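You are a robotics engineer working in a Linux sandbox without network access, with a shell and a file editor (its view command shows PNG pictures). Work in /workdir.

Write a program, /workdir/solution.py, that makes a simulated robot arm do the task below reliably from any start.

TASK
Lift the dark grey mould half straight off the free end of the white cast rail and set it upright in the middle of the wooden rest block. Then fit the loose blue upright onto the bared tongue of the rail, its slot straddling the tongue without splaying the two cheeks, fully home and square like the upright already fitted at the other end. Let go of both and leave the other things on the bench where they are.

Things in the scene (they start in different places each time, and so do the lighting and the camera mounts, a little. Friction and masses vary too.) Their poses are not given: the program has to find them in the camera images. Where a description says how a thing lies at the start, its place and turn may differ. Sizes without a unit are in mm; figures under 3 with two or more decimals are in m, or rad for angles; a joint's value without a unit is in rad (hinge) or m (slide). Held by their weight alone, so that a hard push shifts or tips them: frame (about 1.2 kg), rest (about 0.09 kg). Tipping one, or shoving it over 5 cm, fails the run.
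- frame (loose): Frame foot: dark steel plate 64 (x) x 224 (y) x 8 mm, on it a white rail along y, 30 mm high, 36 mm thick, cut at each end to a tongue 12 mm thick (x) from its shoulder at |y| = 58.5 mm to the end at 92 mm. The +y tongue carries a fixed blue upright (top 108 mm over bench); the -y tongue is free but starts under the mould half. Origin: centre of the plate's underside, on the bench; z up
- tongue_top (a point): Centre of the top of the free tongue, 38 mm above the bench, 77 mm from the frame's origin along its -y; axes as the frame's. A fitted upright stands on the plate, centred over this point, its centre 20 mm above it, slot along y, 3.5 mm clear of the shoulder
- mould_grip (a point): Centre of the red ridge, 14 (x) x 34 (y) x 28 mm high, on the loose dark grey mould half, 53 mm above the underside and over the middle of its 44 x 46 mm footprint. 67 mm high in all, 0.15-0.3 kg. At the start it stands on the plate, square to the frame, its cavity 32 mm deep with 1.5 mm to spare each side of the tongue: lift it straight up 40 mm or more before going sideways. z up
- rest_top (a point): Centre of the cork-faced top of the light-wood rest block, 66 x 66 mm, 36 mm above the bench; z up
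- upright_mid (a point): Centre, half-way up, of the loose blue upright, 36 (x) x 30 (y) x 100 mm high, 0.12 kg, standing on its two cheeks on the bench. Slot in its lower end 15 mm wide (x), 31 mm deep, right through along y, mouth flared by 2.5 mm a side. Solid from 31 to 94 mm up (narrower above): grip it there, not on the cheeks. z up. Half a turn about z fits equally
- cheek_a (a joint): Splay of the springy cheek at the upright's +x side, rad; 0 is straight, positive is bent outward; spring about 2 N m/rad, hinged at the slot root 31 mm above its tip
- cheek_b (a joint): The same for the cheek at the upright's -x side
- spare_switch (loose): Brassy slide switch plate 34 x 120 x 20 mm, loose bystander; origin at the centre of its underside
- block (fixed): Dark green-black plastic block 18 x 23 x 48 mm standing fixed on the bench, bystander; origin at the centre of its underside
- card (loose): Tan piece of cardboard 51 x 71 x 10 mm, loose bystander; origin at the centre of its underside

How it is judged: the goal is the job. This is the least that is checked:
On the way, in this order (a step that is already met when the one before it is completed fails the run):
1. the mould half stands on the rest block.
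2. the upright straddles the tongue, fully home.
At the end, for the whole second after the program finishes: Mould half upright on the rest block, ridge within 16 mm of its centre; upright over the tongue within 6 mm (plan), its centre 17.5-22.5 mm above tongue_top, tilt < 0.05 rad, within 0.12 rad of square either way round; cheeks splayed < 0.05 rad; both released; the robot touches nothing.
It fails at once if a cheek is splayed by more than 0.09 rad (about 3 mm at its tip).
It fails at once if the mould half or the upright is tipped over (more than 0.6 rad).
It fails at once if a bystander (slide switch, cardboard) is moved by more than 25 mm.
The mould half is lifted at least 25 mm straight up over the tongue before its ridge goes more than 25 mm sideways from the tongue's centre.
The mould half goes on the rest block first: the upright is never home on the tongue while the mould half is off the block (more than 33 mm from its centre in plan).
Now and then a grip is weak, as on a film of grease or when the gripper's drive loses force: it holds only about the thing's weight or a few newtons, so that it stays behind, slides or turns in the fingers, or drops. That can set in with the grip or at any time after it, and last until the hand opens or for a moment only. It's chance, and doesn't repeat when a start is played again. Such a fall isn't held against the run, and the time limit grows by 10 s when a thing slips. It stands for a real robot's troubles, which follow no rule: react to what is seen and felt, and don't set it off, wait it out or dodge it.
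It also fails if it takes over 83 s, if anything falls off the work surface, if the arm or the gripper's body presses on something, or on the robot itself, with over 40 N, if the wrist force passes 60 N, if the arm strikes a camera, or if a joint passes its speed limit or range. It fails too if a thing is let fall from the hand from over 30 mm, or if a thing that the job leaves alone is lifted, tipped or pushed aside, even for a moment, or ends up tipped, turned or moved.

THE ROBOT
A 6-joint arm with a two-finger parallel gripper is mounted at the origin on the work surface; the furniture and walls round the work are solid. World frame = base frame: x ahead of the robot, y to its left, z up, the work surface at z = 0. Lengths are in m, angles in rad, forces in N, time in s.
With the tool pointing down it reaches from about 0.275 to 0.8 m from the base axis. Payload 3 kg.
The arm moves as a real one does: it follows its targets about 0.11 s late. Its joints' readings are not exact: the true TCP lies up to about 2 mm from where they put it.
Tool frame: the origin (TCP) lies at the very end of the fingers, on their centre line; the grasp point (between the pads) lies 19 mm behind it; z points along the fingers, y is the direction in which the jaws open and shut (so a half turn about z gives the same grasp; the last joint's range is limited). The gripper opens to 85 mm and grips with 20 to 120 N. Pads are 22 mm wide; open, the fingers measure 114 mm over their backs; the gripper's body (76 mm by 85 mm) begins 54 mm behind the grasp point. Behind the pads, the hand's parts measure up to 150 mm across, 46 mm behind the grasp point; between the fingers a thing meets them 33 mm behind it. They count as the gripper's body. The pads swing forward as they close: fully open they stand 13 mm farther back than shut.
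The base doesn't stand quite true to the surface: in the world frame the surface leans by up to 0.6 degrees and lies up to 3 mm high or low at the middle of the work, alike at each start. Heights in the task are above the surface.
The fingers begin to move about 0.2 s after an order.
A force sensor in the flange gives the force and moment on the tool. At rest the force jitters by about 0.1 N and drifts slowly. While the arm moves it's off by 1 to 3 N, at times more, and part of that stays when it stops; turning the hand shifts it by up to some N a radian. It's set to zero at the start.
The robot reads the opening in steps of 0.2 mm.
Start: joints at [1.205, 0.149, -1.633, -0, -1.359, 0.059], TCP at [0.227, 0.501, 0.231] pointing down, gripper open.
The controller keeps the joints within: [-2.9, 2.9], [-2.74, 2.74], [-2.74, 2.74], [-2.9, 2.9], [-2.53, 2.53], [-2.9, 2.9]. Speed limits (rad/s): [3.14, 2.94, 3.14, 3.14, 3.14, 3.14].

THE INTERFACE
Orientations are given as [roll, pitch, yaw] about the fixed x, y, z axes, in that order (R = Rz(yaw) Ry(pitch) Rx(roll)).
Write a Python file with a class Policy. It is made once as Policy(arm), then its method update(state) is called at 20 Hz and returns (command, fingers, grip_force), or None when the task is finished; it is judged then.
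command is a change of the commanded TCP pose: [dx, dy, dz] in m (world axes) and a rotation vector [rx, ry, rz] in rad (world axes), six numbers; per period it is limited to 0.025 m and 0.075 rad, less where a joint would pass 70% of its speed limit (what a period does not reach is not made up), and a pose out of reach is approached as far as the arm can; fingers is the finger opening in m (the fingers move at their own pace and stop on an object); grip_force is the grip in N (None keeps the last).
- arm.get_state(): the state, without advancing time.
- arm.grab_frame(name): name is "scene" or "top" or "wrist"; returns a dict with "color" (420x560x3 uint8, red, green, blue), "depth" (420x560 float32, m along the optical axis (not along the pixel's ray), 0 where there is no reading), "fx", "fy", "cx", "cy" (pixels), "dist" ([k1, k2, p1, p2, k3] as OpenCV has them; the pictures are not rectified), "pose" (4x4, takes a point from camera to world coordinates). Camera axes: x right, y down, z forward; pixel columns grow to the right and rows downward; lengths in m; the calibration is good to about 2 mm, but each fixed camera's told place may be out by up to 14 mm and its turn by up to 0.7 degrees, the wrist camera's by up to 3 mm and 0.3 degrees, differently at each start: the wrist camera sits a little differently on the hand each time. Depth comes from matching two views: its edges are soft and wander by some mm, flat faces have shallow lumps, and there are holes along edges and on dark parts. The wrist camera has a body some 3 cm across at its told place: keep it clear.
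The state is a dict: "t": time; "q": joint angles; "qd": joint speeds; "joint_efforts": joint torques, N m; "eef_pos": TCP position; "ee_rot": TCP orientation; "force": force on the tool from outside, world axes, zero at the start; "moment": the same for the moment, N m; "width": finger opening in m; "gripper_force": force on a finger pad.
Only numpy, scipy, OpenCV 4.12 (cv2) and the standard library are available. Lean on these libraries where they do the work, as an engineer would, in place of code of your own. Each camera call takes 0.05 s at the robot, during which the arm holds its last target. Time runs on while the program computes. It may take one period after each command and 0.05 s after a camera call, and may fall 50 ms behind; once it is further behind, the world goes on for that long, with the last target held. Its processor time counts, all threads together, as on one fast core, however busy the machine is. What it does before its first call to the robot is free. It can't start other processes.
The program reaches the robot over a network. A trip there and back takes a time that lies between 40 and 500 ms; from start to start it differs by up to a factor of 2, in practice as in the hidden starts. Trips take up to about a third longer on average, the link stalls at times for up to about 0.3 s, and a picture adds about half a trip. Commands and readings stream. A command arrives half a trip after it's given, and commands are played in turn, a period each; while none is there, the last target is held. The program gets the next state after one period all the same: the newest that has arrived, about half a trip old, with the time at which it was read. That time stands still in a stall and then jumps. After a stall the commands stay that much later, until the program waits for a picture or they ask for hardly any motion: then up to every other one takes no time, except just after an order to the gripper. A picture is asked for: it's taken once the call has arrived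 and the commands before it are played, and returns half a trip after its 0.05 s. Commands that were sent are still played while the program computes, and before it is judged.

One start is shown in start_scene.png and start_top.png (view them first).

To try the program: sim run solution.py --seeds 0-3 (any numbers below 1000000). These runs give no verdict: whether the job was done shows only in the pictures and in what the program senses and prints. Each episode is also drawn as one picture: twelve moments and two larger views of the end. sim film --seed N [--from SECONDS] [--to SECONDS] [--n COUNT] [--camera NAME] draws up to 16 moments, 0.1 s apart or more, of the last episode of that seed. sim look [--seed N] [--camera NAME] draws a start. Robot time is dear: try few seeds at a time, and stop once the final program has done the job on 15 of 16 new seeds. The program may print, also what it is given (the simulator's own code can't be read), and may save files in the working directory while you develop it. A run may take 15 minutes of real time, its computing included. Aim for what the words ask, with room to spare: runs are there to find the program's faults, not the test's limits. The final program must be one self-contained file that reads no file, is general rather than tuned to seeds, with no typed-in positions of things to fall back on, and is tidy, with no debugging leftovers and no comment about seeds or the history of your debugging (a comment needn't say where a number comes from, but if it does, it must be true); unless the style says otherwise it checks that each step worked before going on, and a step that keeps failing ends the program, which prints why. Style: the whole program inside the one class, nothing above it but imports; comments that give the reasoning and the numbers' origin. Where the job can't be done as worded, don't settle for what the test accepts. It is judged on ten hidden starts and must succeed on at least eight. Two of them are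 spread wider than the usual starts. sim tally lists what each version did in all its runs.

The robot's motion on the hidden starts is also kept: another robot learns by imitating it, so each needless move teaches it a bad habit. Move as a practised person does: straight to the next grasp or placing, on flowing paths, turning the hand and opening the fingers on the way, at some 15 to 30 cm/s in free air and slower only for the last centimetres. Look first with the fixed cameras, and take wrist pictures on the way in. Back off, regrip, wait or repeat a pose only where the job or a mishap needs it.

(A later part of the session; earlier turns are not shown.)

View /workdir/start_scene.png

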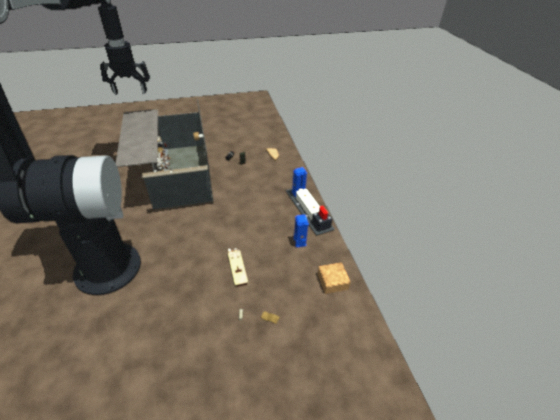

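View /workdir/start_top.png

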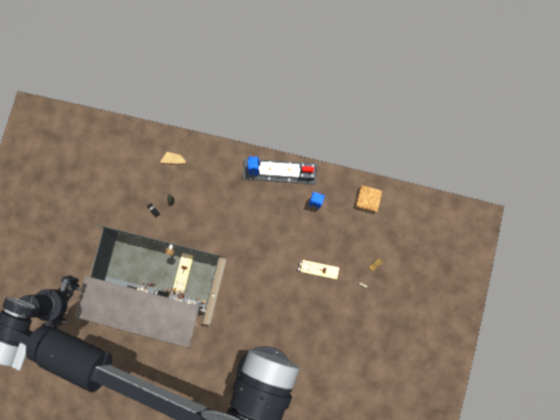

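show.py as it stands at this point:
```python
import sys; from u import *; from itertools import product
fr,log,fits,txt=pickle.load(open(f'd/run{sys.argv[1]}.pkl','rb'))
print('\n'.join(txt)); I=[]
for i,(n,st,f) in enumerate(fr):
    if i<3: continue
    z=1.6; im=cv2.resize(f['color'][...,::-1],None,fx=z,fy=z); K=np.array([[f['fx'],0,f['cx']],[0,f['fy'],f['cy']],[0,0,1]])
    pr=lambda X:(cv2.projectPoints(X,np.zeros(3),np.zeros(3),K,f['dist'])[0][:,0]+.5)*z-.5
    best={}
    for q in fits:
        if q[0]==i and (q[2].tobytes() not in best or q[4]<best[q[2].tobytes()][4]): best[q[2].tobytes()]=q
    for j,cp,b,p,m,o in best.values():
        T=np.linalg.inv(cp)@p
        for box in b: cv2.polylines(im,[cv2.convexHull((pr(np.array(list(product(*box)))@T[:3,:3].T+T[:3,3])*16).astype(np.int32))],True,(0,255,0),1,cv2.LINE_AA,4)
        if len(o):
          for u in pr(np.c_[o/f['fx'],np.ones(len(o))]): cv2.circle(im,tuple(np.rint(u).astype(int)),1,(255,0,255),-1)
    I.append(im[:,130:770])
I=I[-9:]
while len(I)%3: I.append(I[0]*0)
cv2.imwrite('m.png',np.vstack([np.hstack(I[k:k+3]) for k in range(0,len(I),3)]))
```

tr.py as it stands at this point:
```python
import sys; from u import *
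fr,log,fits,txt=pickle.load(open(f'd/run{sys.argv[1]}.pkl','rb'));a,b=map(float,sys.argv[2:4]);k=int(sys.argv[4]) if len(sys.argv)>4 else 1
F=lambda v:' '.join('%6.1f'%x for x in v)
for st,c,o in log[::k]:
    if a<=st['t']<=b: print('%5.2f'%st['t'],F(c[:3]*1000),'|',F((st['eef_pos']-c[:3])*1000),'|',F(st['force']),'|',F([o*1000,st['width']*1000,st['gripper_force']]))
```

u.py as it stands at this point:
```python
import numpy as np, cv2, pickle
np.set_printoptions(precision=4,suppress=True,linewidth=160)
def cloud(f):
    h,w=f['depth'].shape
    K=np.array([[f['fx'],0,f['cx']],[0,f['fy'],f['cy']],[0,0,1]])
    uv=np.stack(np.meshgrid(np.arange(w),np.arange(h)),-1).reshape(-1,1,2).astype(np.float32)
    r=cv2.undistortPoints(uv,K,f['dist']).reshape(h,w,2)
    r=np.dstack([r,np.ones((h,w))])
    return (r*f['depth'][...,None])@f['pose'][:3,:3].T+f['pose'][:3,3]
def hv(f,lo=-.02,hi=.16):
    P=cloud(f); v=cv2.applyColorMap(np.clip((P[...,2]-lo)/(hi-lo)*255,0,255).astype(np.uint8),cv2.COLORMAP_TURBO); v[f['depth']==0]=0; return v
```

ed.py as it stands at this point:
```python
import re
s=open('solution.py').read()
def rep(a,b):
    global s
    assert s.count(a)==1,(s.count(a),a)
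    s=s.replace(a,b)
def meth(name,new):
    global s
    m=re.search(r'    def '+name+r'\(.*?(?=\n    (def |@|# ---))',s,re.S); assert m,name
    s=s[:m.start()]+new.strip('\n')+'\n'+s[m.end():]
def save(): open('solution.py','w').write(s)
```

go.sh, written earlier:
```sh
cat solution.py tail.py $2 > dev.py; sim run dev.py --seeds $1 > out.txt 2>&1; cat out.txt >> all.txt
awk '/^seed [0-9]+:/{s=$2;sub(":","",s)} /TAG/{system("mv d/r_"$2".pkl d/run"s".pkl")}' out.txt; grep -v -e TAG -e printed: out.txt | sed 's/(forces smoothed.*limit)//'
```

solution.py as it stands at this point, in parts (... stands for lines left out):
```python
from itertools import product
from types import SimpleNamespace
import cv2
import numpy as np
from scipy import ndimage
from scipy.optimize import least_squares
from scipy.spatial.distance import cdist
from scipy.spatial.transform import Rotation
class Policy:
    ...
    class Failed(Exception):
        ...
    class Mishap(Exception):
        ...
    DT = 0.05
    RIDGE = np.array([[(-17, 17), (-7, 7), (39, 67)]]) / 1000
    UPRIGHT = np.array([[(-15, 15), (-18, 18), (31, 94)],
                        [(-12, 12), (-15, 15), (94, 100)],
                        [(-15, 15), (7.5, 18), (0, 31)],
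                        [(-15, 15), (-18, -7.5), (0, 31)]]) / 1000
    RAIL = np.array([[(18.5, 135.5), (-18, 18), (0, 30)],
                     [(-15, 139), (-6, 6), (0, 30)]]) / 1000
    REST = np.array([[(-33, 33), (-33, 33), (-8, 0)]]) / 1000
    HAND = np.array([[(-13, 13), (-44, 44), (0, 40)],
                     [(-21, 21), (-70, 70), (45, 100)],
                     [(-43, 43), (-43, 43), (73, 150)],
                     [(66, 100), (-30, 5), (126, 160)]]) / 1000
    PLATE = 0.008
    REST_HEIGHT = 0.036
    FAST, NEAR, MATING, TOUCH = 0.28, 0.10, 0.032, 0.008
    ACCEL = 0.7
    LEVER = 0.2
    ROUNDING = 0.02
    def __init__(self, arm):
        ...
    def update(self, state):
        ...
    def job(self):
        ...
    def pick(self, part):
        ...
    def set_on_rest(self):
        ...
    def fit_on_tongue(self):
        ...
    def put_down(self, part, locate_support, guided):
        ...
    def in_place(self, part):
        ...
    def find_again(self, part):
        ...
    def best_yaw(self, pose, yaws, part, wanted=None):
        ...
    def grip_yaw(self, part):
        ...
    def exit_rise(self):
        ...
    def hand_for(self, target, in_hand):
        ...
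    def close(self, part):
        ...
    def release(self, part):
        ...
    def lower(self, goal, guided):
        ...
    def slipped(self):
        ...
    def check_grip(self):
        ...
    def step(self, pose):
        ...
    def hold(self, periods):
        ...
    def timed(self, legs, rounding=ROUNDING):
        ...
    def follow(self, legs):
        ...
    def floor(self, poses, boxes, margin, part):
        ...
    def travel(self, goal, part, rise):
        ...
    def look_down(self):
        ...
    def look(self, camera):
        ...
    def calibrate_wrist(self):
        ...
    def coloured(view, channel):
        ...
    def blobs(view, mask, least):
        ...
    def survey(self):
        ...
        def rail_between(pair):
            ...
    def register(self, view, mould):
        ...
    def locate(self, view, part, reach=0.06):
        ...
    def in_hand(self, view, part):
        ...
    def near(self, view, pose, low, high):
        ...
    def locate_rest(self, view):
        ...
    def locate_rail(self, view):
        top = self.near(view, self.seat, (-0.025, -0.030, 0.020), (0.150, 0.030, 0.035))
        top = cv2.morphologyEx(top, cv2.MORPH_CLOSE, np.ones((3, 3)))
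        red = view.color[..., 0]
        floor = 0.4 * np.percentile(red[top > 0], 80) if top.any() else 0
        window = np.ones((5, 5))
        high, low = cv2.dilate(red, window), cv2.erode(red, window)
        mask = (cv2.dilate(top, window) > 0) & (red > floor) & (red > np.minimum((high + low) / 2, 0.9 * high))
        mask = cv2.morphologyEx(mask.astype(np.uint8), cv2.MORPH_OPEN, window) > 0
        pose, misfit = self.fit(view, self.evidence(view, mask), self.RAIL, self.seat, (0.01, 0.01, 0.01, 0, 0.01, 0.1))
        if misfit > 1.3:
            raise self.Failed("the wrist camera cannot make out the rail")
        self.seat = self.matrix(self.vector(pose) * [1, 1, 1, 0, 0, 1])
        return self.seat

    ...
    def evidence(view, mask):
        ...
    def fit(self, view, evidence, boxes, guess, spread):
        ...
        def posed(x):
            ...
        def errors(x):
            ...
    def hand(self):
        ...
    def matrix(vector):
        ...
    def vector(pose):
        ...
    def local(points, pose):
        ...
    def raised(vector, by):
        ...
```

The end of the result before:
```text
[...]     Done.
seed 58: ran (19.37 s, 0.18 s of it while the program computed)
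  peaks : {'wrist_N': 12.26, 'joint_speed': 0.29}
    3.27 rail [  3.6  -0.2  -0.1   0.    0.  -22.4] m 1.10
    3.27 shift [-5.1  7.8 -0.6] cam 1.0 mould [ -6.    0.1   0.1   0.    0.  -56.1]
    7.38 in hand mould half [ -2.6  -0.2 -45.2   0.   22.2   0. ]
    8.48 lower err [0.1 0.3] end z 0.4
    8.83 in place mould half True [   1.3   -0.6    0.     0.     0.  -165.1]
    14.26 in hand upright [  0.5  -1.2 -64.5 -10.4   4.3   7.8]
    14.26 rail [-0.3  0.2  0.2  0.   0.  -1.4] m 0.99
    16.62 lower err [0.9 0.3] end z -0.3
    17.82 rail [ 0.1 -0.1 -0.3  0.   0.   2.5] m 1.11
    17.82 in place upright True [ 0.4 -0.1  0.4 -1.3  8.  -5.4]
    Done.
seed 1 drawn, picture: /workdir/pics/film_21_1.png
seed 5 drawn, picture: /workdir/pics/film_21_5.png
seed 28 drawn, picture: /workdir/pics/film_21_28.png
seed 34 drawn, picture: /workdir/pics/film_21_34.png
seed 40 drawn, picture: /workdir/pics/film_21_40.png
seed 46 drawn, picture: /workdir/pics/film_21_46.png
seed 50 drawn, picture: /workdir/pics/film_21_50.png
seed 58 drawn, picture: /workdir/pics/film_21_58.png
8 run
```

```bash
cd /workdir; python3 show.py 40 | grep RAIL; python3 tr.py 28 4.3 5.9; python3 tr.py 50 5.0 6.3;  python3 tr.py 50 19.8 21.6
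```

View /workdir/m.png

View /workdir/pics/film_21_28.png

```text
3.38 fit wrist ['RAIL'] [ 496.9  -87.5    5.3    0.    -2.8 1198.3] d [ -0.6   0.2   0.2   0.   -2.8 -15.7] m 1.07 20ms
16.88 fit wrist ['RAIL'] [ 496.8  -84.7    5.2    0.    -5.3 1191.1] d [ 2.6  1.1 -0.1  0.  -5.3 -7.2] m 0.99 10ms
20.21 fit wrist ['RAIL'] [ 494.9  -88.1    5.3    0.    -3.7 1186.3] d [-3.9  0.5  0.1  0.  -3.7 -4.8] m 1.04 12ms
 4.31  557.5   86.7   54.5 |   -1.0   -0.0   -4.4 |   -0.0    0.0    0.9 |    0.0   42.0    0.0
 4.35  557.5   86.7   54.5 |   -1.0   -0.0   -4.4 |   -0.1   -0.3    0.7 |    0.0   40.5    0.0
 4.40  557.5   86.7   54.5 |   -1.0   -0.0   -4.4 |   -0.1   -0.1    0.8 |    0.0   33.7    0.0
 4.45  557.5   86.7   54.5 |   -1.0   -0.0   -4.4 |   -0.2   -0.0    0.8 |    0.0   26.2    0.0
 4.50  557.5   86.7   54.5 |   -1.5   -0.1   -4.4 |   -0.6    0.5    0.7 |    0.0   18.8    0.0
 4.55  557.5   86.7   54.5 |   -2.0   -0.2   -4.3 |    0.5    0.8    5.8 |    0.0   13.4   29.9
 4.60  557.5   86.7   54.5 |   -2.2   -0.3   -4.3 |    1.2    0.7    6.4 |    0.0   13.4   30.1
 4.65  557.5   86.7   55.0 |   -2.2   -0.3   -4.8 |    1.2    0.7    7.4 |    0.0   13.4   30.2
 4.70  557.4   86.7   56.0 |   -2.2   -0.3   -5.8 |    1.2    0.5    7.2 |    0.0   13.4   30.2
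 4.76  557.4   86.7   57.0 |   -2.2   -0.3   -6.9 |    0.7    0.2    1.0 |    0.0   13.4   29.4
 4.80  557.4   86.7   58.0 |   -2.3   -0.3   -7.9 |    0.7    0.5   -0.3 |    0.0   13.8   17.5
 4.85  557.3   86.7   59.2 |   -2.6   -0.4   -8.7 |    1.9    0.3   -1.1 |    0.0   13.8    9.8
 4.91  557.2   86.7   61.9 |   -2.4   -0.3  -10.0 |   -0.4    0.0   -1.0 |    0.0   13.8    8.1
 4.93  557.0   86.6   66.4 |   -2.1   -0.3  -13.6 |   -0.7    0.5   -0.9 |    0.0   13.8    7.8
 5.00  556.8   86.6   71.3 |   -1.5   -0.2  -16.1 |   -0.2   -0.1   -0.5 |    0.0   13.8    7.1
 5.06  556.7   86.6   76.3 |   -0.8   -0.0  -18.7 |   -0.6    0.2   -0.3 |    0.0   13.8    6.6
 5.11  556.7   86.6   81.2 |   -0.5    0.0  -21.1 |   -0.7    0.2   -0.7 |    0.0   13.8    6.0
 5.16  556.7   86.6   86.2 |   -0.6    0.0  -22.5 |   -0.5    0.1   -1.2 |    0.0   13.8    6.7
 5.20  556.7   86.6   91.1 |   -0.6    0.0  -23.6 |   -0.1    1.4   -1.4 |    0.0   13.8    8.0
 5.26  556.7   86.6   96.1 |   -0.4    0.1  -22.6 |    0.1    0.4   -1.0 |    0.0   13.4    8.0
 5.29  556.1   86.4  101.0 |    0.4    0.2  -23.9 |    0.3    0.7    0.9 |    0.0    8.9    0.0
 5.36  555.6   86.3  104.7 |    1.3    0.5  -20.3 |    0.6   -0.4    0.2 |    0.0    0.4    0.0
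 5.40  555.3   86.3  107.1 |    1.8    0.6  -18.4 |   -0.4    0.4    0.5 |    0.0    0.0    0.0
 5.45  555.2   86.2  108.4 |    1.9    0.6  -14.6 |   -0.1    0.2    0.5 |    0.0    0.0    0.0
 5.50  555.2   86.2  108.4 |    1.6    0.5   -9.9 |    1.0   -0.1    0.6 |   42.0    0.0    0.0
 5.55  555.2   86.2  108.4 |    1.2    0.5   -5.6 |    0.8    0.3    0.4 |   42.0    0.0    0.0
 5.60  555.2   86.2  108.4 |    0.9    0.4   -2.3 |   -0.1   -0.2    0.4 |   42.0    0.0    0.0
 5.65  555.2   86.2  108.4 |    0.7    0.4   -0.1 |   -0.3    0.1    0.7 |   42.0    0.0    0.0
 5.69  555.2   86.2  108.4 |    0.6    0.3    0.8 |    0.0   -0.0    0.3 |   42.0    0.0    0.0
 5.75  555.2   86.2  108.4 |    0.4    0.3    1.0 |    0.3   -0.3   -0.1 |   42.0    0.0    0.0
 5.80  555.2   86.2  108.4 |    0.4    0.3    1.0 |    0.2   -0.4    0.0 |   42.0    1.5    0.0
 5.85  555.2   86.2  108.4 |    0.3    0.3    1.0 |    0.5   -0.1    0.1 |   42.0    8.4    0.0
 5.90  555.2   86.2  109.2 |    0.3    0.3    0.2 |    0.2   -0.1    0.1 |   42.0   15.8    0.0
 5.02  620.6  -84.3   56.4 |    0.1    0.4   -3.5 |    0.7   -1.5    0.5 |    0.0   31.2    0.0
 5.07  620.6  -84.3   56.4 |    0.1    0.4   -3.5 |    0.9   -1.4    0.1 |    0.0   23.8    0.0
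 5.12  620.6  -84.3   56.4 |   -0.4    0.4   -3.5 |    0.6   -1.5    0.4 |    0.0   16.2    0.0
 5.17  620.6  -84.3   56.4 |   -0.9    0.4   -3.4 |    3.5   -1.9    1.7 |    0.0   13.4   29.4
 5.21  620.6  -84.3   56.4 |   -1.1    0.5   -3.4 |    1.6   -1.5    4.1 |    0.0   13.4   30.0
 5.27  620.6  -84.3   56.9 |   -1.3    0.5   -3.9 |    1.8   -1.5    4.6 |    0.0   13.4   29.9
 5.31  620.6  -84.3   57.9 |   -1.4    0.5   -4.9 |    1.9   -1.5    5.0 |    0.0   13.4   30.0
 5.36  620.5  -84.3   58.9 |   -1.6    0.5   -5.8 |    0.7   -1.2   -2.1 |    0.0   13.4   29.1
 5.42  620.5  -84.3   59.9 |   -1.7    0.5   -6.4 |    1.3   -0.9   -2.1 |    0.0   13.4   28.6
 5.47  620.4  -84.2   61.1 |   -1.6    0.5   -7.2 |    1.5   -1.1   -2.1 |    0.0   13.4   28.2
 5.52  620.3  -84.2   63.9 |   -1.6    0.5   -9.3 |    2.0   -1.2   -2.8 |    0.0   13.4   27.6
 5.57  620.2  -84.2   68.4 |   -1.4    0.5  -12.9 |    2.1   -1.4   -2.9 |    0.0   13.4   26.7
 5.62  620.0  -84.2   73.4 |   -1.1    0.4  -16.4 |    0.5   -1.3   -1.5 |    0.0   13.4   25.5
 5.67  619.9  -84.2   78.4 |   -0.7    0.4  -19.8 |    0.6   -1.8   -2.9 |    0.0   13.4   24.3
 5.72  619.8  -84.2   83.3 |   -0.4    0.4  -22.9 |    0.3   -1.0   -2.4 |    0.0   13.4   24.3
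 5.77  619.8  -84.2   88.3 |   -0.3    0.4  -25.3 |    1.0   -1.4   -3.9 |    0.0   13.2   24.3
 5.82  619.8  -84.2   93.3 |   -0.4    0.4  -26.6 |    0.1   -1.9   -3.1 |    0.0   13.0   24.3
 5.85  619.8  -84.1   98.3 |   -0.4    0.3  -28.6 |    0.6   -2.3   -2.8 |    0.0   12.8   24.3
 5.85  619.2  -83.8  103.2 |    0.2   -0.0  -33.5 |    0.6   -2.3   -2.8 |    0.0   12.8   24.3
 5.97  618.8  -83.5  106.9 |    1.2   -0.4  -24.7 |    1.1   -1.2   -0.8 |    0.0    0.7    0.0
 6.02  618.5  -83.3  109.4 |    1.8   -0.6  -21.7 |    1.5   -2.5   -0.3 |    0.0    0.0    0.0
 6.07  618.3  -83.2  110.6 |    2.1   -0.7  -18.0 |    1.0   -2.3   -0.6 |    0.0    0.0    0.0
 6.11  618.3  -83.2  110.6 |    2.0   -0.7  -14.1 |    0.2   -1.3   -0.1 |   42.0    0.0    0.0
 6.17  618.3  -83.2  110.6 |    1.5   -0.6   -9.0 |    1.1   -2.0    0.3 |   42.0    0.0    0.0
 6.22  618.3  -83.2  110.6 |    1.0   -0.6   -5.0 |    0.8   -1.5   -0.8 |   42.0    0.0    0.0
 6.26  618.3  -83.2  110.6 |    0.7   -0.5   -2.3 |    0.5   -1.7   -0.9 |   42.0    0.0    0.0
19.84  619.6  -77.2  137.0 |   -4.5  -11.4    5.3 |    1.8   -0.5   -1.1 |    0.0   35.5   29.9
20.16  619.5  -77.2  134.4 |   -0.0   -0.3    4.4 |    0.0   -1.6   -1.4 |    0.0   35.5   29.8
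20.21  619.3  -77.1  130.1 |    0.2   -0.4    8.7 |    0.1   -1.0   -1.3 |    0.0   35.5   29.8
20.26  619.0  -77.0  125.1 |    0.5   -0.5   13.5 |    0.1   -1.3   -1.3 |    0.0   35.5   29.8
20.31  618.8  -76.9  120.1 |    0.5   -0.6   18.1 |    0.4   -1.5   -1.1 |    0.0   35.5   29.8
20.36  618.7  -76.9  115.2 |    0.4   -0.6   21.9 |    0.3   -1.3   -0.7 |    0.0   35.5   29.8
20.40  618.7  -76.9  111.2 |    0.5   -0.6   24.3 |    0.5   -1.3   -0.7 |    0.0   35.5   29.8
20.45  618.7  -76.9  108.9 |    2.0   -0.7   23.7 |    0.6   -0.8   -1.1 |    0.0   35.5   29.8
20.50  618.7  -76.9  107.3 |    3.4   -0.5   21.1 |    1.6   -0.8   -1.1 |    0.0   35.5   29.9
20.56  618.7  -76.9  105.7 |    3.1    0.3   16.2 |    0.4   -1.6   -1.7 |    0.0   35.5   29.8
20.61  618.7  -76.9  104.1 |    2.0    0.8   12.2 |    1.1   -1.4   -1.8 |    0.0   35.5   29.8
20.66  618.7  -76.9  102.5 |    1.0    1.1    9.5 |    1.0   -1.8   -1.9 |    0.0   35.5   29.8
20.71  618.7  -76.9  100.9 |    0.4    1.2    8.1 |    1.2   -1.5   -1.8 |    0.0   35.5   29.8
20.76  618.7  -76.9   99.3 |    0.3    1.3    7.9 |    0.7   -1.4   -1.9 |    0.0   35.5   29.8
20.80  618.7  -76.9   97.7 |    0.5    1.3    8.3 |    1.4   -1.4   -1.4 |    0.0   35.5   29.8
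20.86  618.7  -76.9   96.1 |    0.6    1.4    8.3 |    1.4   -0.5   -1.7 |    0.0   35.5   29.8
20.91  618.7  -76.9   94.5 |    0.7    1.4    8.4 |    0.2   -1.0   -1.4 |    0.0   35.5   29.8
20.96  618.7  -76.9   92.9 |    0.6    1.4    8.3 |    0.6   -1.2   -1.4 |    0.0   35.5   29.8
21.01  618.7  -76.9   91.3 |    0.6    1.5    8.2 |    0.9   -2.6   -1.7 |    0.0   35.5   29.8
21.06  618.7  -76.9   89.7 |    0.5    1.5    8.2 |   -0.1   -2.4   -1.6 |    0.0   35.5   29.8
21.10  618.7  -76.9   88.1 |    0.4    1.5    8.4 |    0.6   -1.8   -1.2 |    0.0   35.5   29.8
21.16  618.7  -76.9   86.5 |    0.4    1.5    8.2 |    0.1   -2.1   -1.8 |    0.0   35.5   29.8
21.21  618.7  -76.9   85.0 |    0.4    1.5    8.2 |    0.7   -2.0   -0.8 |    0.0   35.5   29.8
21.24  618.7  -76.9   83.4 |    0.4    1.6    8.7 |    0.5   -1.6   -1.7 |    0.0   35.5   29.8
21.31  618.7  -76.9   81.8 |    0.3    1.6    8.1 |    1.1   -1.3   -1.4 |    0.0   35.5   29.8
21.35  618.7  -76.9   80.2 |    0.3    1.6    8.3 |    0.9   -1.4   -1.4 |    0.0   35.5   29.8
21.41  618.7  -76.9   78.6 |    0.3    1.6    8.0 |    1.1   -1.2   -1.0 |    0.0   35.5   29.8
21.46  618.7  -76.9   77.0 |    0.3    1.4    8.0 |    0.4   -1.8   -1.0 |    0.0   35.5   29.8
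21.50  618.7  -76.9   75.4 |    0.2    1.1    8.3 |    0.8   -1.8   -0.4 |    0.0   35.5   29.8
21.56  618.7  -76.9   73.8 |    0.2    0.7    8.0 |    0.4   -1.8   -1.0 |    0.0   35.5   29.8
21.60  618.7  -76.9   72.5 |    0.2    0.5    7.9 |    0.0   -1.6   -0.7 |    0.0   35.5   29.8
```

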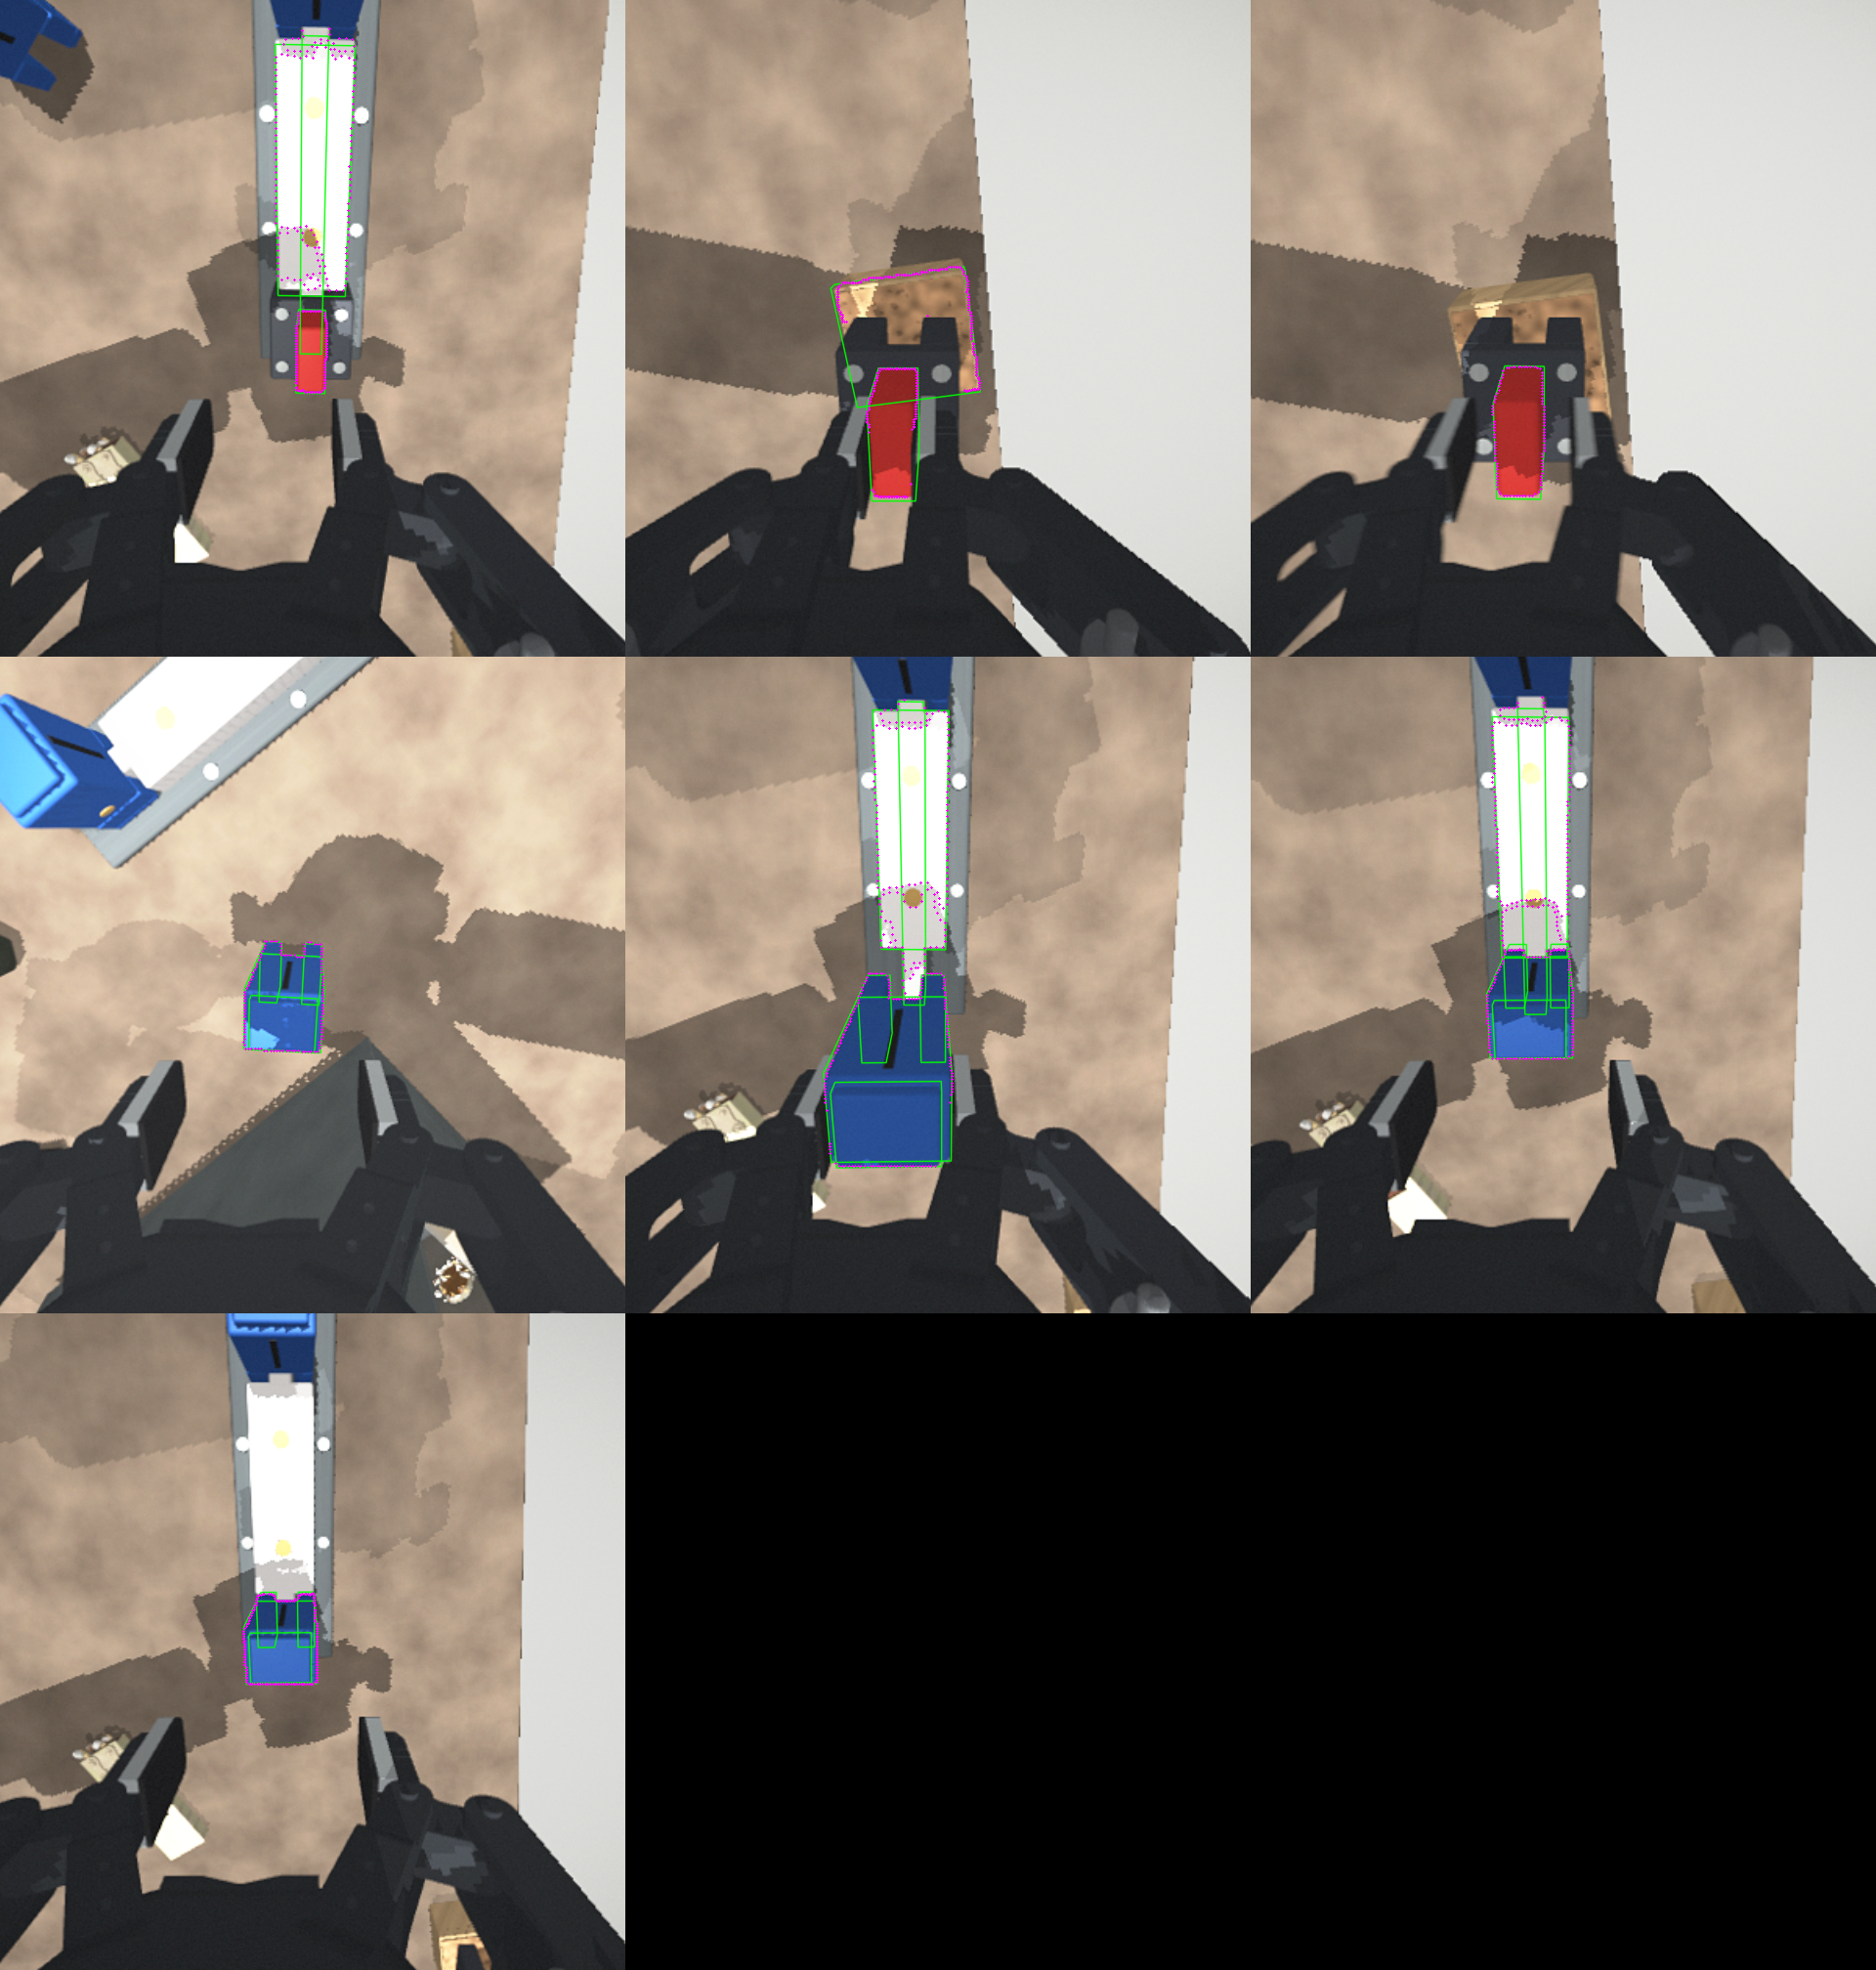

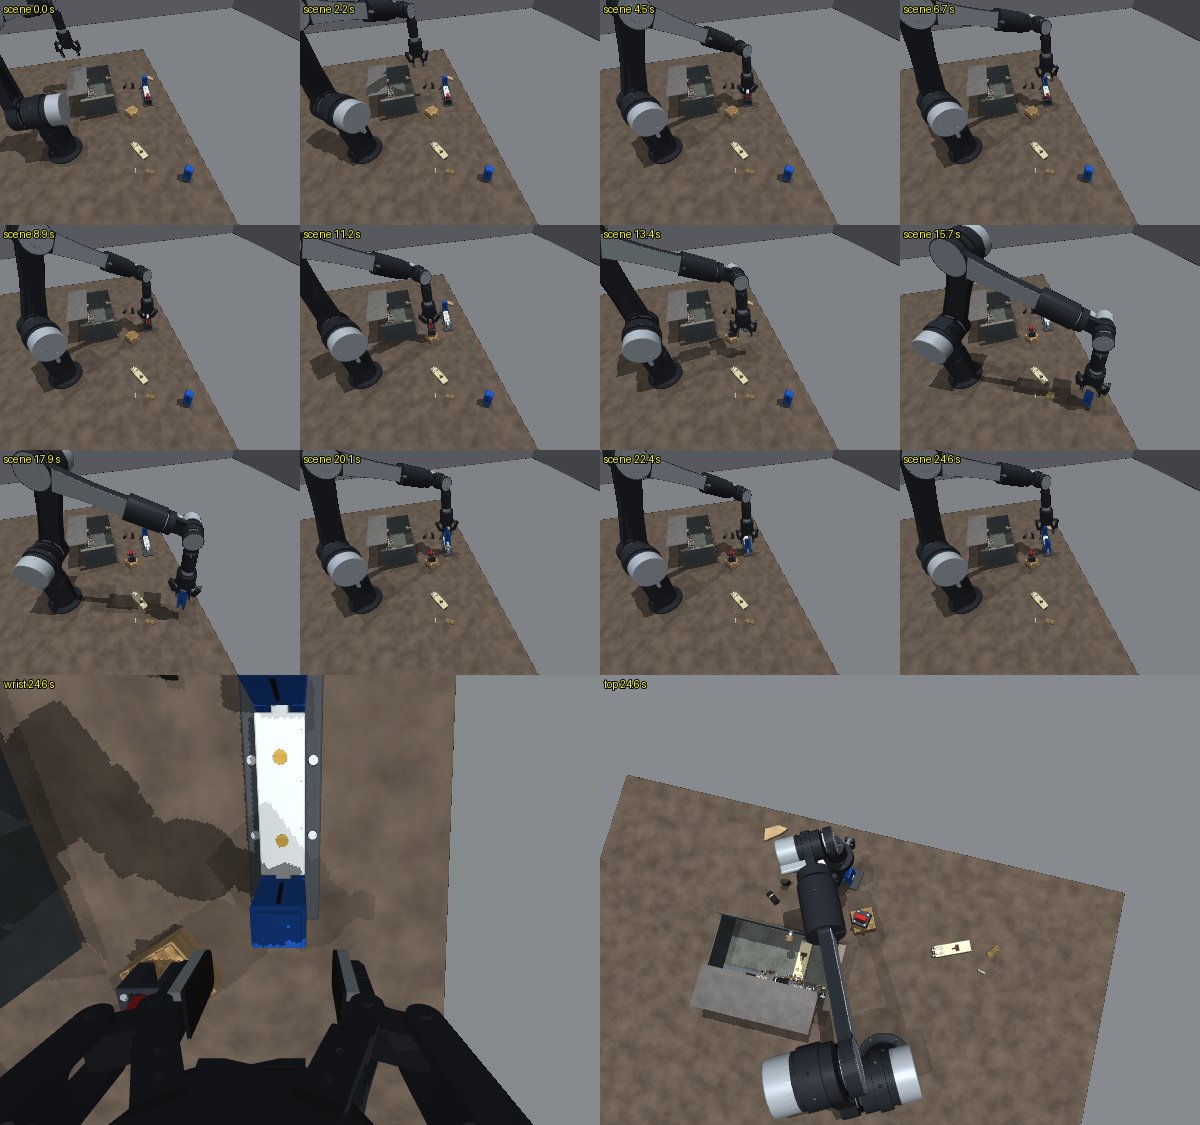

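```bash
cd /workdir; cat > railtest.py <<'E'
from u import *; import sys,glob
exec(open('solution.py').read()+open('tail.py').read())
rng=np.random.default_rng(0)
for fn in sorted(glob.glob('d/run*.pkl')):
    fr,log,fits,_=pickle.load(open(fn,'rb')); out=[]
    for i,cp,b,pose,m,o in fits:
        if b.shape!=Base.RAIL.shape or not np.allclose(b,Base.RAIL): continue
        f=dict(fr[i][2]);f['pose']=cp
        class A:
            get_state=lambda s:log[0][0]
            grab_frame=lambda s,n:f
        p=Policy(A());p.state=log[0][0];v=p.look('wrist');R=[]
        for k in range(6):
            p.seat=p.matrix(p.vector(pose)*[1,1,1,0,0,1])@p.matrix(rng.uniform(-1,1,6)*[.009,.004,.002,0,0,.06])
            try: Base.locate_rail(p,v)
            except p.Failed: pass
            R.append(np.r_[p.vector(np.linalg.inv(pose)@p.seat)[[0,1,5]]*1000,p.fits[-1][4]])
        R=np.array(R);out.append('%s±%s m%.2f'%(R.mean(0)[:3],np.ptp(R,axis=0)[:2],R[:,3].max()))
    print(fn[5:-4],*out)
E
python3 - <<'E'
from ed import *
rep("""        mask = (cv2.dilate(top, window) > 0) & (red > floor) & (red > np.minimum((high + low) / 2, 0.9 * high))
""","""        rim = (cv2.dilate(top, window) > 0) & (red > np.minimum((high + low) / 2, 0.9 * high))
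        mask = (rim | (cv2.erode(top, np.ones((3, 3))) > 0)) & (red > floor)
""")
rep("""        mask = cv2.morphologyEx(mask.astype(np.uint8), cv2.MORPH_OPEN, window) > 0
""","""        mask = cv2.morphologyEx(mask.astype(np.uint8), cv2.MORPH_OPEN, window)
        mask = cv2.morphologyEx(mask, cv2.MORPH_CLOSE, window) > 0
""")
save()
E
python3 railtest.py
cat > t3.py <<'E'

_u=Policy.update
def update(s,st):
    r=_u(s,st)
    if r is None: return r
    n=getattr(s,'cnt',0)
    if n<WHEN+12 and (n>WHEN or (s.held_width is not None and abs(s.held_width-WIDTH)<.005)):
        s.cnt=n+1
        if n>=WHEN and n<WHEN+4: return r[0],WIDTH+.006,r[2]
    return r
Policy.update=update
E
(cat t3.py; echo "WIDTH=.036;WHEN=24")>t3u.py; (cat t3.py; echo "WIDTH=.014;WHEN=26")>t3m.py; bash go.sh 1 t3u.py; bash go.sh 5 t3m.py
```

```text
0 [ 0.2 -0.  -0.2]±[0. 0.] m0.46 [ 0.1 -0.   0.3]±[0. 0.] m0.42 [ 0.3  0.1 -1.5]±[0. 0.] m0.48
1 [-0.2 -0.1  0.5]±[0.1 0. ] m0.48 [ 0.2  0.  -0.2]±[0.2 0. ] m0.52 [ 0.  -0.   0.3]±[0.1 0. ] m0.46
2 [-0.  0.  0.]±[0.1 0. ] m0.48 [ 0.  -0.1  1.5]±[0. 0.] m0.42 [ 0.   0.  -0.1]±[0. 0.] m0.50
28 [-0.2  0.1 -0.3]±[0. 0.] m0.42 [-0.1  0.  -0.2]±[0. 0.] m0.44 [-0.1 -0.1  0.8]±[0. 0.] m0.41
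3 [-2.1 -0.   0.3]±[0. 0.] m0.45 [ 0.1  0.1 -0.8]±[0.3 0. ] m0.46 [ 0.1  0.1 -0.9]±[0.1 0.1] m0.47
34 [ 0.  -0.   0.5]±[0.1 0. ] m0.47 [ 0.1 -0.   0.5]±[0.3 0. ] m0.46 [0.1 0.  0. ]±[0. 0.] m0.43
4 [ 0.1  0.  -0.4]±[0. 0.] m0.41 [-0.   0.  -0.1]±[0. 0.] m0.54 [-0. -0.  0.]±[0.2 0. ] m0.48
40 [ 2.6  0.  -0.6]±[0.1 0. ] m0.46 [ 0.2  0.1 -0.7]±[0. 0.] m0.48 [ 3.9 -0.1  0.5]±[0. 0.] m0.49
46 [-0.   0.1 -0.3]±[0. 0.] m0.47 [-0.   0.1 -0.2]±[0. 0.] m0.53 [ 0.  -0.   0.2]±[0. 0.] m0.50
5 [-0.  -0.   0.3]±[0. 0.] m0.44 [ 0.   0.  -0.1]±[0. 0.] m0.42 [-0.   0.  -0.4]±[0.  0.1] m0.49
50 [ 0.1 -0.   0.8]±[0.1 0. ] m0.49 [ 0.   0.1 -1.1]±[0. 0.] m0.52 [-0.1 -0.   0.6]±[0. 0.] m0.50
58 [ 0.2  0.1 -0.6]±[0. 0.] m0.48 [0.4 0.  0.4]±[0.2 0. ] m0.50 [ 0.1  0.1 -0.5]±[0.1 0. ] m0.47
6 [ 0.1  0.  -0.4]±[0. 0.] m0.46 [ 0.6 -0.   1.2]±[0.1 0. ] m0.60 [ 0.3 -0.2  2.1]±[0. 0.] m0.45
900
seed 1: ran (28.09 s, 0.54 s of it while the program computed)
  peaks : {'wrist_N': 13.38, 'joint_speed': 0.26}
    3.01 rail [ 7.2  0.   0.1  0.   0.  -5.2] m 0.49
    3.01 shift [ 13.  -24.5  -0.2] cam 1.8 mould [-7.  -0.1 -0.1  0.   0.   0.6]
    6.49 in hand mould half [ -1.4  -0.  -45.1  -0.   20.1  -0. ]
    7.60 lower err [0.1 0.2] end z 0.3
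    8.00 in place mould half True [   0.3    1.3   -0.2    0.     0.  1553.4]
    13.6 s, upright: slipped out of the fingers
    14.62 in place upright False [ -162.7   -66.5     8.8  1562.8   -14.  -2879.1]
    17.8 s, upright: the fingers closed to 0 mm
    19.05 in place upright False [ -161.9   -66.      9.9  1574.     -6.4 -2868.6]
    21.7 s, upright: the fingers closed to 0 mm
    22.86 in place upright False [ -162.3   -66.      9.6 -1567.8    21.8   265.4]
    25.3 s, upright: the fingers closed to 0 mm
    26.48 in place upright False [ -162.    -65.8     9.8  1573.1   -25.8 -2869.9]
    Stopped: the upright is not in place after four tries
seed 1 drawn, picture: /workdir/pics/film_22_1.png
1 run
seed 5: ran (25.49 s, 0.17 s of it while the program computed)
  peaks : {'wrist_N': 11.24, 'joint_speed': 0.42}
    3.42 rail [-4.3 -0.1  0.2  0.   0.  -4.2] m 0.45
    3.42 shift [ 1.7  3.9 -2.7] cam -0.8 mould [ -6.5   0.1  -0.2   0.    0.  -13.1]
    7.0 s, mould half: slipped out of the fingers
    8.10 in place mould half False [ 72.9 -16.2 -35.9   0.    0.   63.6]
    12.28 in hand mould half [ -2.2  -0.3 -45.1   0.   11.3   0. ]
    13.47 lower err [0.2 1.1] end z 0.0
    13.82 in place mould half True [ 0.4 -0.8 -0.1  0.   0.  16.5]
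    20.69 in hand upright [  1.1  -0.1 -64.6   1.7   6.    2.5]
    20.69 rail [-0.2  0.5 -0.1  0.   0.  -3.8] m 0.46
    22.87 lower err [0.2 0.4] end z -0.2
    23.96 rail [ 0.2 -0.1  0.2  0.   0.   0.5] m 0.44
    23.96 in place upright True [ 0.5 -0.3  0.   1.4  4.8  0.8]
    Done.
seed 5 drawn, picture: /workdir/pics/film_23_5.png
1 run
```

```bash
cd /workdir; cp d/run1.pkl d/lying1.pkl; python3 -c "
from u import *;import glob
from scipy.optimize import least_squares
from scipy.spatial.transform import Rotation as R
L=[l[0] for f in glob.glob('d/run*.pkl') for l in pickle.load(open(f,'rb'))[1][::5]]
Q=np.array([l['q'] for l in L]);P=np.array([l['eef_pos'] for l in L]);E=R.from_euler('xyz',[l['ee_rot'] for l in L])
r=lambda a,q:R.from_euler(a,q[:,None])
for s4 in(1,-1):
 for s6 in (1,-1):
  for o in (0,np.pi):
   A=r('z',Q[:,0])*r('y',Q[:,1]);B=A*r('y',-Q[:,2]);C=B*r('z',s4*Q[:,3])*r('y',-Q[:,4])*r('z',s6*Q[:,5]+o);print(s4,s6,o,(C.inv()*E).magnitude().max())
f=lambda x:(np.array([0,0,x[0]])+A.apply([x[4],0,x[1]])+B.apply([x[5],x[6],x[2]])+E.apply([0,0,x[3]])-P).ravel()
s=least_squares(f,np.ones(7)*.1);print(s.x,abs(s.fun).max())
"; cat solution.py | sed -n 60,260p
```

```text
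1 1 0 3.141592653343954
1 1 3.141592653589793 2.458406127016139e-10
1 -1 0 3.1414468774407407
1 -1 3.141592653589793 3.1386152271026373
-1 1 0 3.141592217238814
-1 1 3.141592653589793 0.05090606713809284
-1 -1 0 3.1415297809510734
-1 -1 3.141592653589793 3.1397208206879954
[ 0.2815  0.3768  0.5045  0.3168 -0.0001  0.0003 -0.0324] 0.0010430775636939144
        self.seat = self.rest = self.obstacles = None
        self.steps = self.job()

    def update(self, state):
        self.state = state
        try:
            return next(self.steps, None)
        except self.Failed as why:
            print(f"Stopped: {why}")
            return None

    # ------------------------------------------------------------------ the job

    def job(self):
        self.cmd = self.vector(self.hand())
        self.calibrate_wrist()
        self.survey()
        for part, put in ((self.mould, self.set_on_rest), (self.upright, self.fit_on_tongue)):
            for _ in range(4):
                try:
                    yield from self.pick(part)
                    yield from put()
                    break
                except self.Mishap as what:
                    print(f"{self.state['t']:.1f} s, {part.name}: {what}")
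                    yield from self.find_again(part)
                    if self.in_place(part):
                        break
            else:
                raise self.Failed(f"the {part.name} is not in place after four tries")
        print("Done.")

    def pick(self, part):
        self.opening = part.opening
        hover = np.r_[part.pose[:3, 3] + [0, 0, part.height + 0.04], 0, 0, self.grip_yaw(part)]
        if not self.shift["top"].any():
            hover[:3] += self.seat[:3, :3] @ [0.022, 0, 0.015]
        yield from self.travel(hover, part, rise=self.exit_rise())
        view = yield from self.look_down()
        seen = self.locate(view, part)
        if seen is None:
            raise self.Mishap("not where it was expected")
        if part is self.mould and not self.shift["top"].any():
            self.register(view, seen)
        part.pose = seen
        along, across, up = self.local(seen[:3, 3], self.seat)
        if abs(along) < 0.02 and abs(across) < 0.003 and up < 0.01:
            part.pose = self.seat @ self.matrix([along, 0, up, 0, 0, 0])
        turn = (self.vector(part.pose)[5] - hover[5] + np.pi / 2) % np.pi - np.pi / 2
        grip = np.r_[part.pose[:3, 3] + [0, 0, part.grip_z], 0, 0, hover[5] + turn]
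        entry = self.raised(grip, part.height - part.grip_z + 0.012)
        yield from self.follow([(entry, self.FAST), (grip, self.NEAR)])
        yield from self.close(part)

    def set_on_rest(self):
        part = self.mould
        hover = np.r_[self.rest[:3, 3] + [0, 0, part.grip_z + part.slide + 0.005], 0, 0, self.cmd[5]]
        hover[5] = self.best_yaw(self.raised(hover, -part.slide), hover[5] + np.linspace(-2, 2, 41), part)
        yield from self.travel(hover, part, rise=0.060)
        yield from self.put_down(part, self.locate_rest, guided=0.010)
        seen = self.locate(self.look("wrist"), part)
        if seen is not None:
            part.pose = seen
        if seen is None or not self.in_place(part):
            raise self.Mishap("not standing in the middle of the rest block")

    def fit_on_tongue(self):
        part = self.upright
        hover = self.raised(self.vector(self.seat), part.grip_z + 0.030 + part.slide + 0.003)
        hover[5] = self.best_yaw(hover, hover[5] + np.pi * np.arange(-2, 3), part, wanted=hover[5])
        yield from self.travel(hover, part, rise=0.045)
        yield from self.put_down(part, self.locate_rail, guided=0.038)
        yield from self.follow([(self.raised(self.cmd, 0.07), self.FAST)])
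        view = yield from self.look_down()
        self.locate_rail(view)
        seen = self.locate(view, part)
        if seen is not None:
            part.pose = seen
        if seen is None or not self.in_place(part):
            raise self.Mishap("not home on the tongue")

    def put_down(self, part, locate_support, guided):
        for _ in range(4):
            view = yield from self.look_down()
            self.check_grip()
            in_hand = self.in_hand(view, part)
            target = self.vector(locate_support(view))
            turn = self.cmd[5] - target[5]
            target[5] += turn if part is self.mould else np.pi * round(turn / np.pi)
            goal = self.hand_for(self.matrix(target), in_hand)
            above = self.raised(goal, guided + 0.02)
            if abs(goal - self.cmd)[3:].max() < 0.15 and (yield from self.lower(goal, guided)):
                part.pose = self.matrix(target)
                yield from self.release(part)
                return
            yield from self.follow([(above, self.NEAR)])
        raise self.Failed(f"the {part.name} will not go down to its place")

    def in_place(self, part):
        if part is self.mould:
            off = self.vector(np.linalg.inv(self.rest) @ part.pose)
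            return np.hypot(*off[:2]) < 0.009 and abs(off[2]) < 0.004 and np.hypot(*off[3:5]) < 0.1
        off = self.vector(np.linalg.inv(self.seat) @ part.pose)
        return (np.hypot(*off[:2]) < 0.004 and abs(off[2]) < 0.002
                and np.hypot(*off[3:5]) < 0.04 and abs(np.sin(off[5])) < 0.08)

    def find_again(self, part):
        self.held_width = None
        self.opening = part.opening
        yield from self.hold(8)
        yield from self.follow([(self.raised(self.cmd, max(0.005, 0.17 - self.cmd[2])), self.FAST)])
        view = yield from self.look_down()
        seen = self.locate(view, part, reach=0.5)
        if seen is None:
            raise self.Failed("lost")
        part.pose = seen

    # ------------------------------------------------------------------ handling

    def best_yaw(self, pose, yaws, part, wanted=None):
        wanted = self.cmd[5] if wanted is None else wanted
        yaws = yaws[abs(yaws - np.arctan2(pose[1], pose[0])) < 2.65]
        poses = np.array([np.r_[pose[:5], yaw] for yaw in yaws])
        cramped = sum(self.floor(poses, self.HAND, margin, part) > pose[2] for margin in (0.0, 0.008, 0.020))
        return yaws[np.argmin(abs(yaws - wanted) + 4 * cramped)]

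    def grip_yaw(self, part):
        grip = self.raised(self.vector(part.pose), part.grip_z)
        return self.best_yaw(grip, grip[5] + np.pi * np.arange(-2, 3), part)

    def exit_rise(self):
        tops = [p.pose[2, 3] + p.height + 0.025 - self.cmd[2] for p in (self.mould, self.upright)
                if np.linalg.norm(p.pose[:2, 3] - self.cmd[:2]) < 0.05]
        return max(tops + [0.0])

    def hand_for(self, target, in_hand):
        pose = self.vector(target @ np.linalg.inv(in_hand))
        pose[5] = np.unwrap([self.cmd[5], pose[5]])[1]
        return pose

    def close(self, part):
        self.opening = 0.0
        lead = self.raised(self.cmd, 0.0045)
        lead[:2] *= 1 + 0.0008 / np.hypot(*lead[:2])
        widths = []
        yield from self.hold(3)
        for _ in range(50):
            yield self.step(lead)
            widths.append(self.state["width"])
            if widths[-1] < part.width + 0.004 and np.ptp(widths[-3:]) < 0.0005:
                break
        if abs(widths[-1] - part.width) > 0.004:
            raise self.Mishap(f"the fingers closed to {widths[-1] * 1000:.0f} mm")
        self.held_width = widths[-1]

    def release(self, part):
        self.held_width = None
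        self.opening = part.opening
        for _ in range(40):
            yield self.step(self.cmd)
            if self.state["width"] > part.width + 0.008:
                return
        raise self.Failed("the fingers do not open")

    def lower(self, goal, guided):
        path = self.timed([(self.raised(goal, guided + 0.008), self.NEAR), (self.raised(goal, guided), self.NEAR),
                           (self.raised(goal, 0.001), self.MATING),
                           (self.raised(goal, -0.005), self.TOUCH)], rounding=0.008)
        loads = []
        for pose in path:
            yield self.step(pose)
            self.check_grip()
            loads.append(self.state["force"][2])
            if len(loads) > 6 and loads[-1] - np.median(loads[-14:-2]) > 3.5:
                height = self.state["eef_pos"][2]
                yield self.step(self.raised(self.cmd, np.clip(height - self.cmd[2] - 0.001, 0, 0.02)))
                return height < goal[2] + 0.004
        return True

    def slipped(self):
        return self.held_width is not None and self.state["width"] < 0.65 * self.held_width

    def check_grip(self):
        if self.slipped():
            raise self.Mishap("slipped out of the fingers")

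    # ------------------------------------------------------------------ motion

    def step(self, pose):
        turn = Rotation.from_euler("xyz", pose[3:]) * Rotation.from_euler("xyz", self.cmd[3:]).inv()
        command = np.r_[pose[:3] - self.cmd[:3], turn.as_rotvec()]
        self.cmd = np.array(pose)
        return command, self.opening, self.force

    def hold(self, periods):
        for _ in range(periods):
            yield self.step(self.cmd)

    def timed(self, legs, rounding=ROUNDING):
        scale = np.repeat([1.0, self.LEVER], 3)
        corners = np.array([self.cmd] + [pose for pose, _ in legs]) * scale
```

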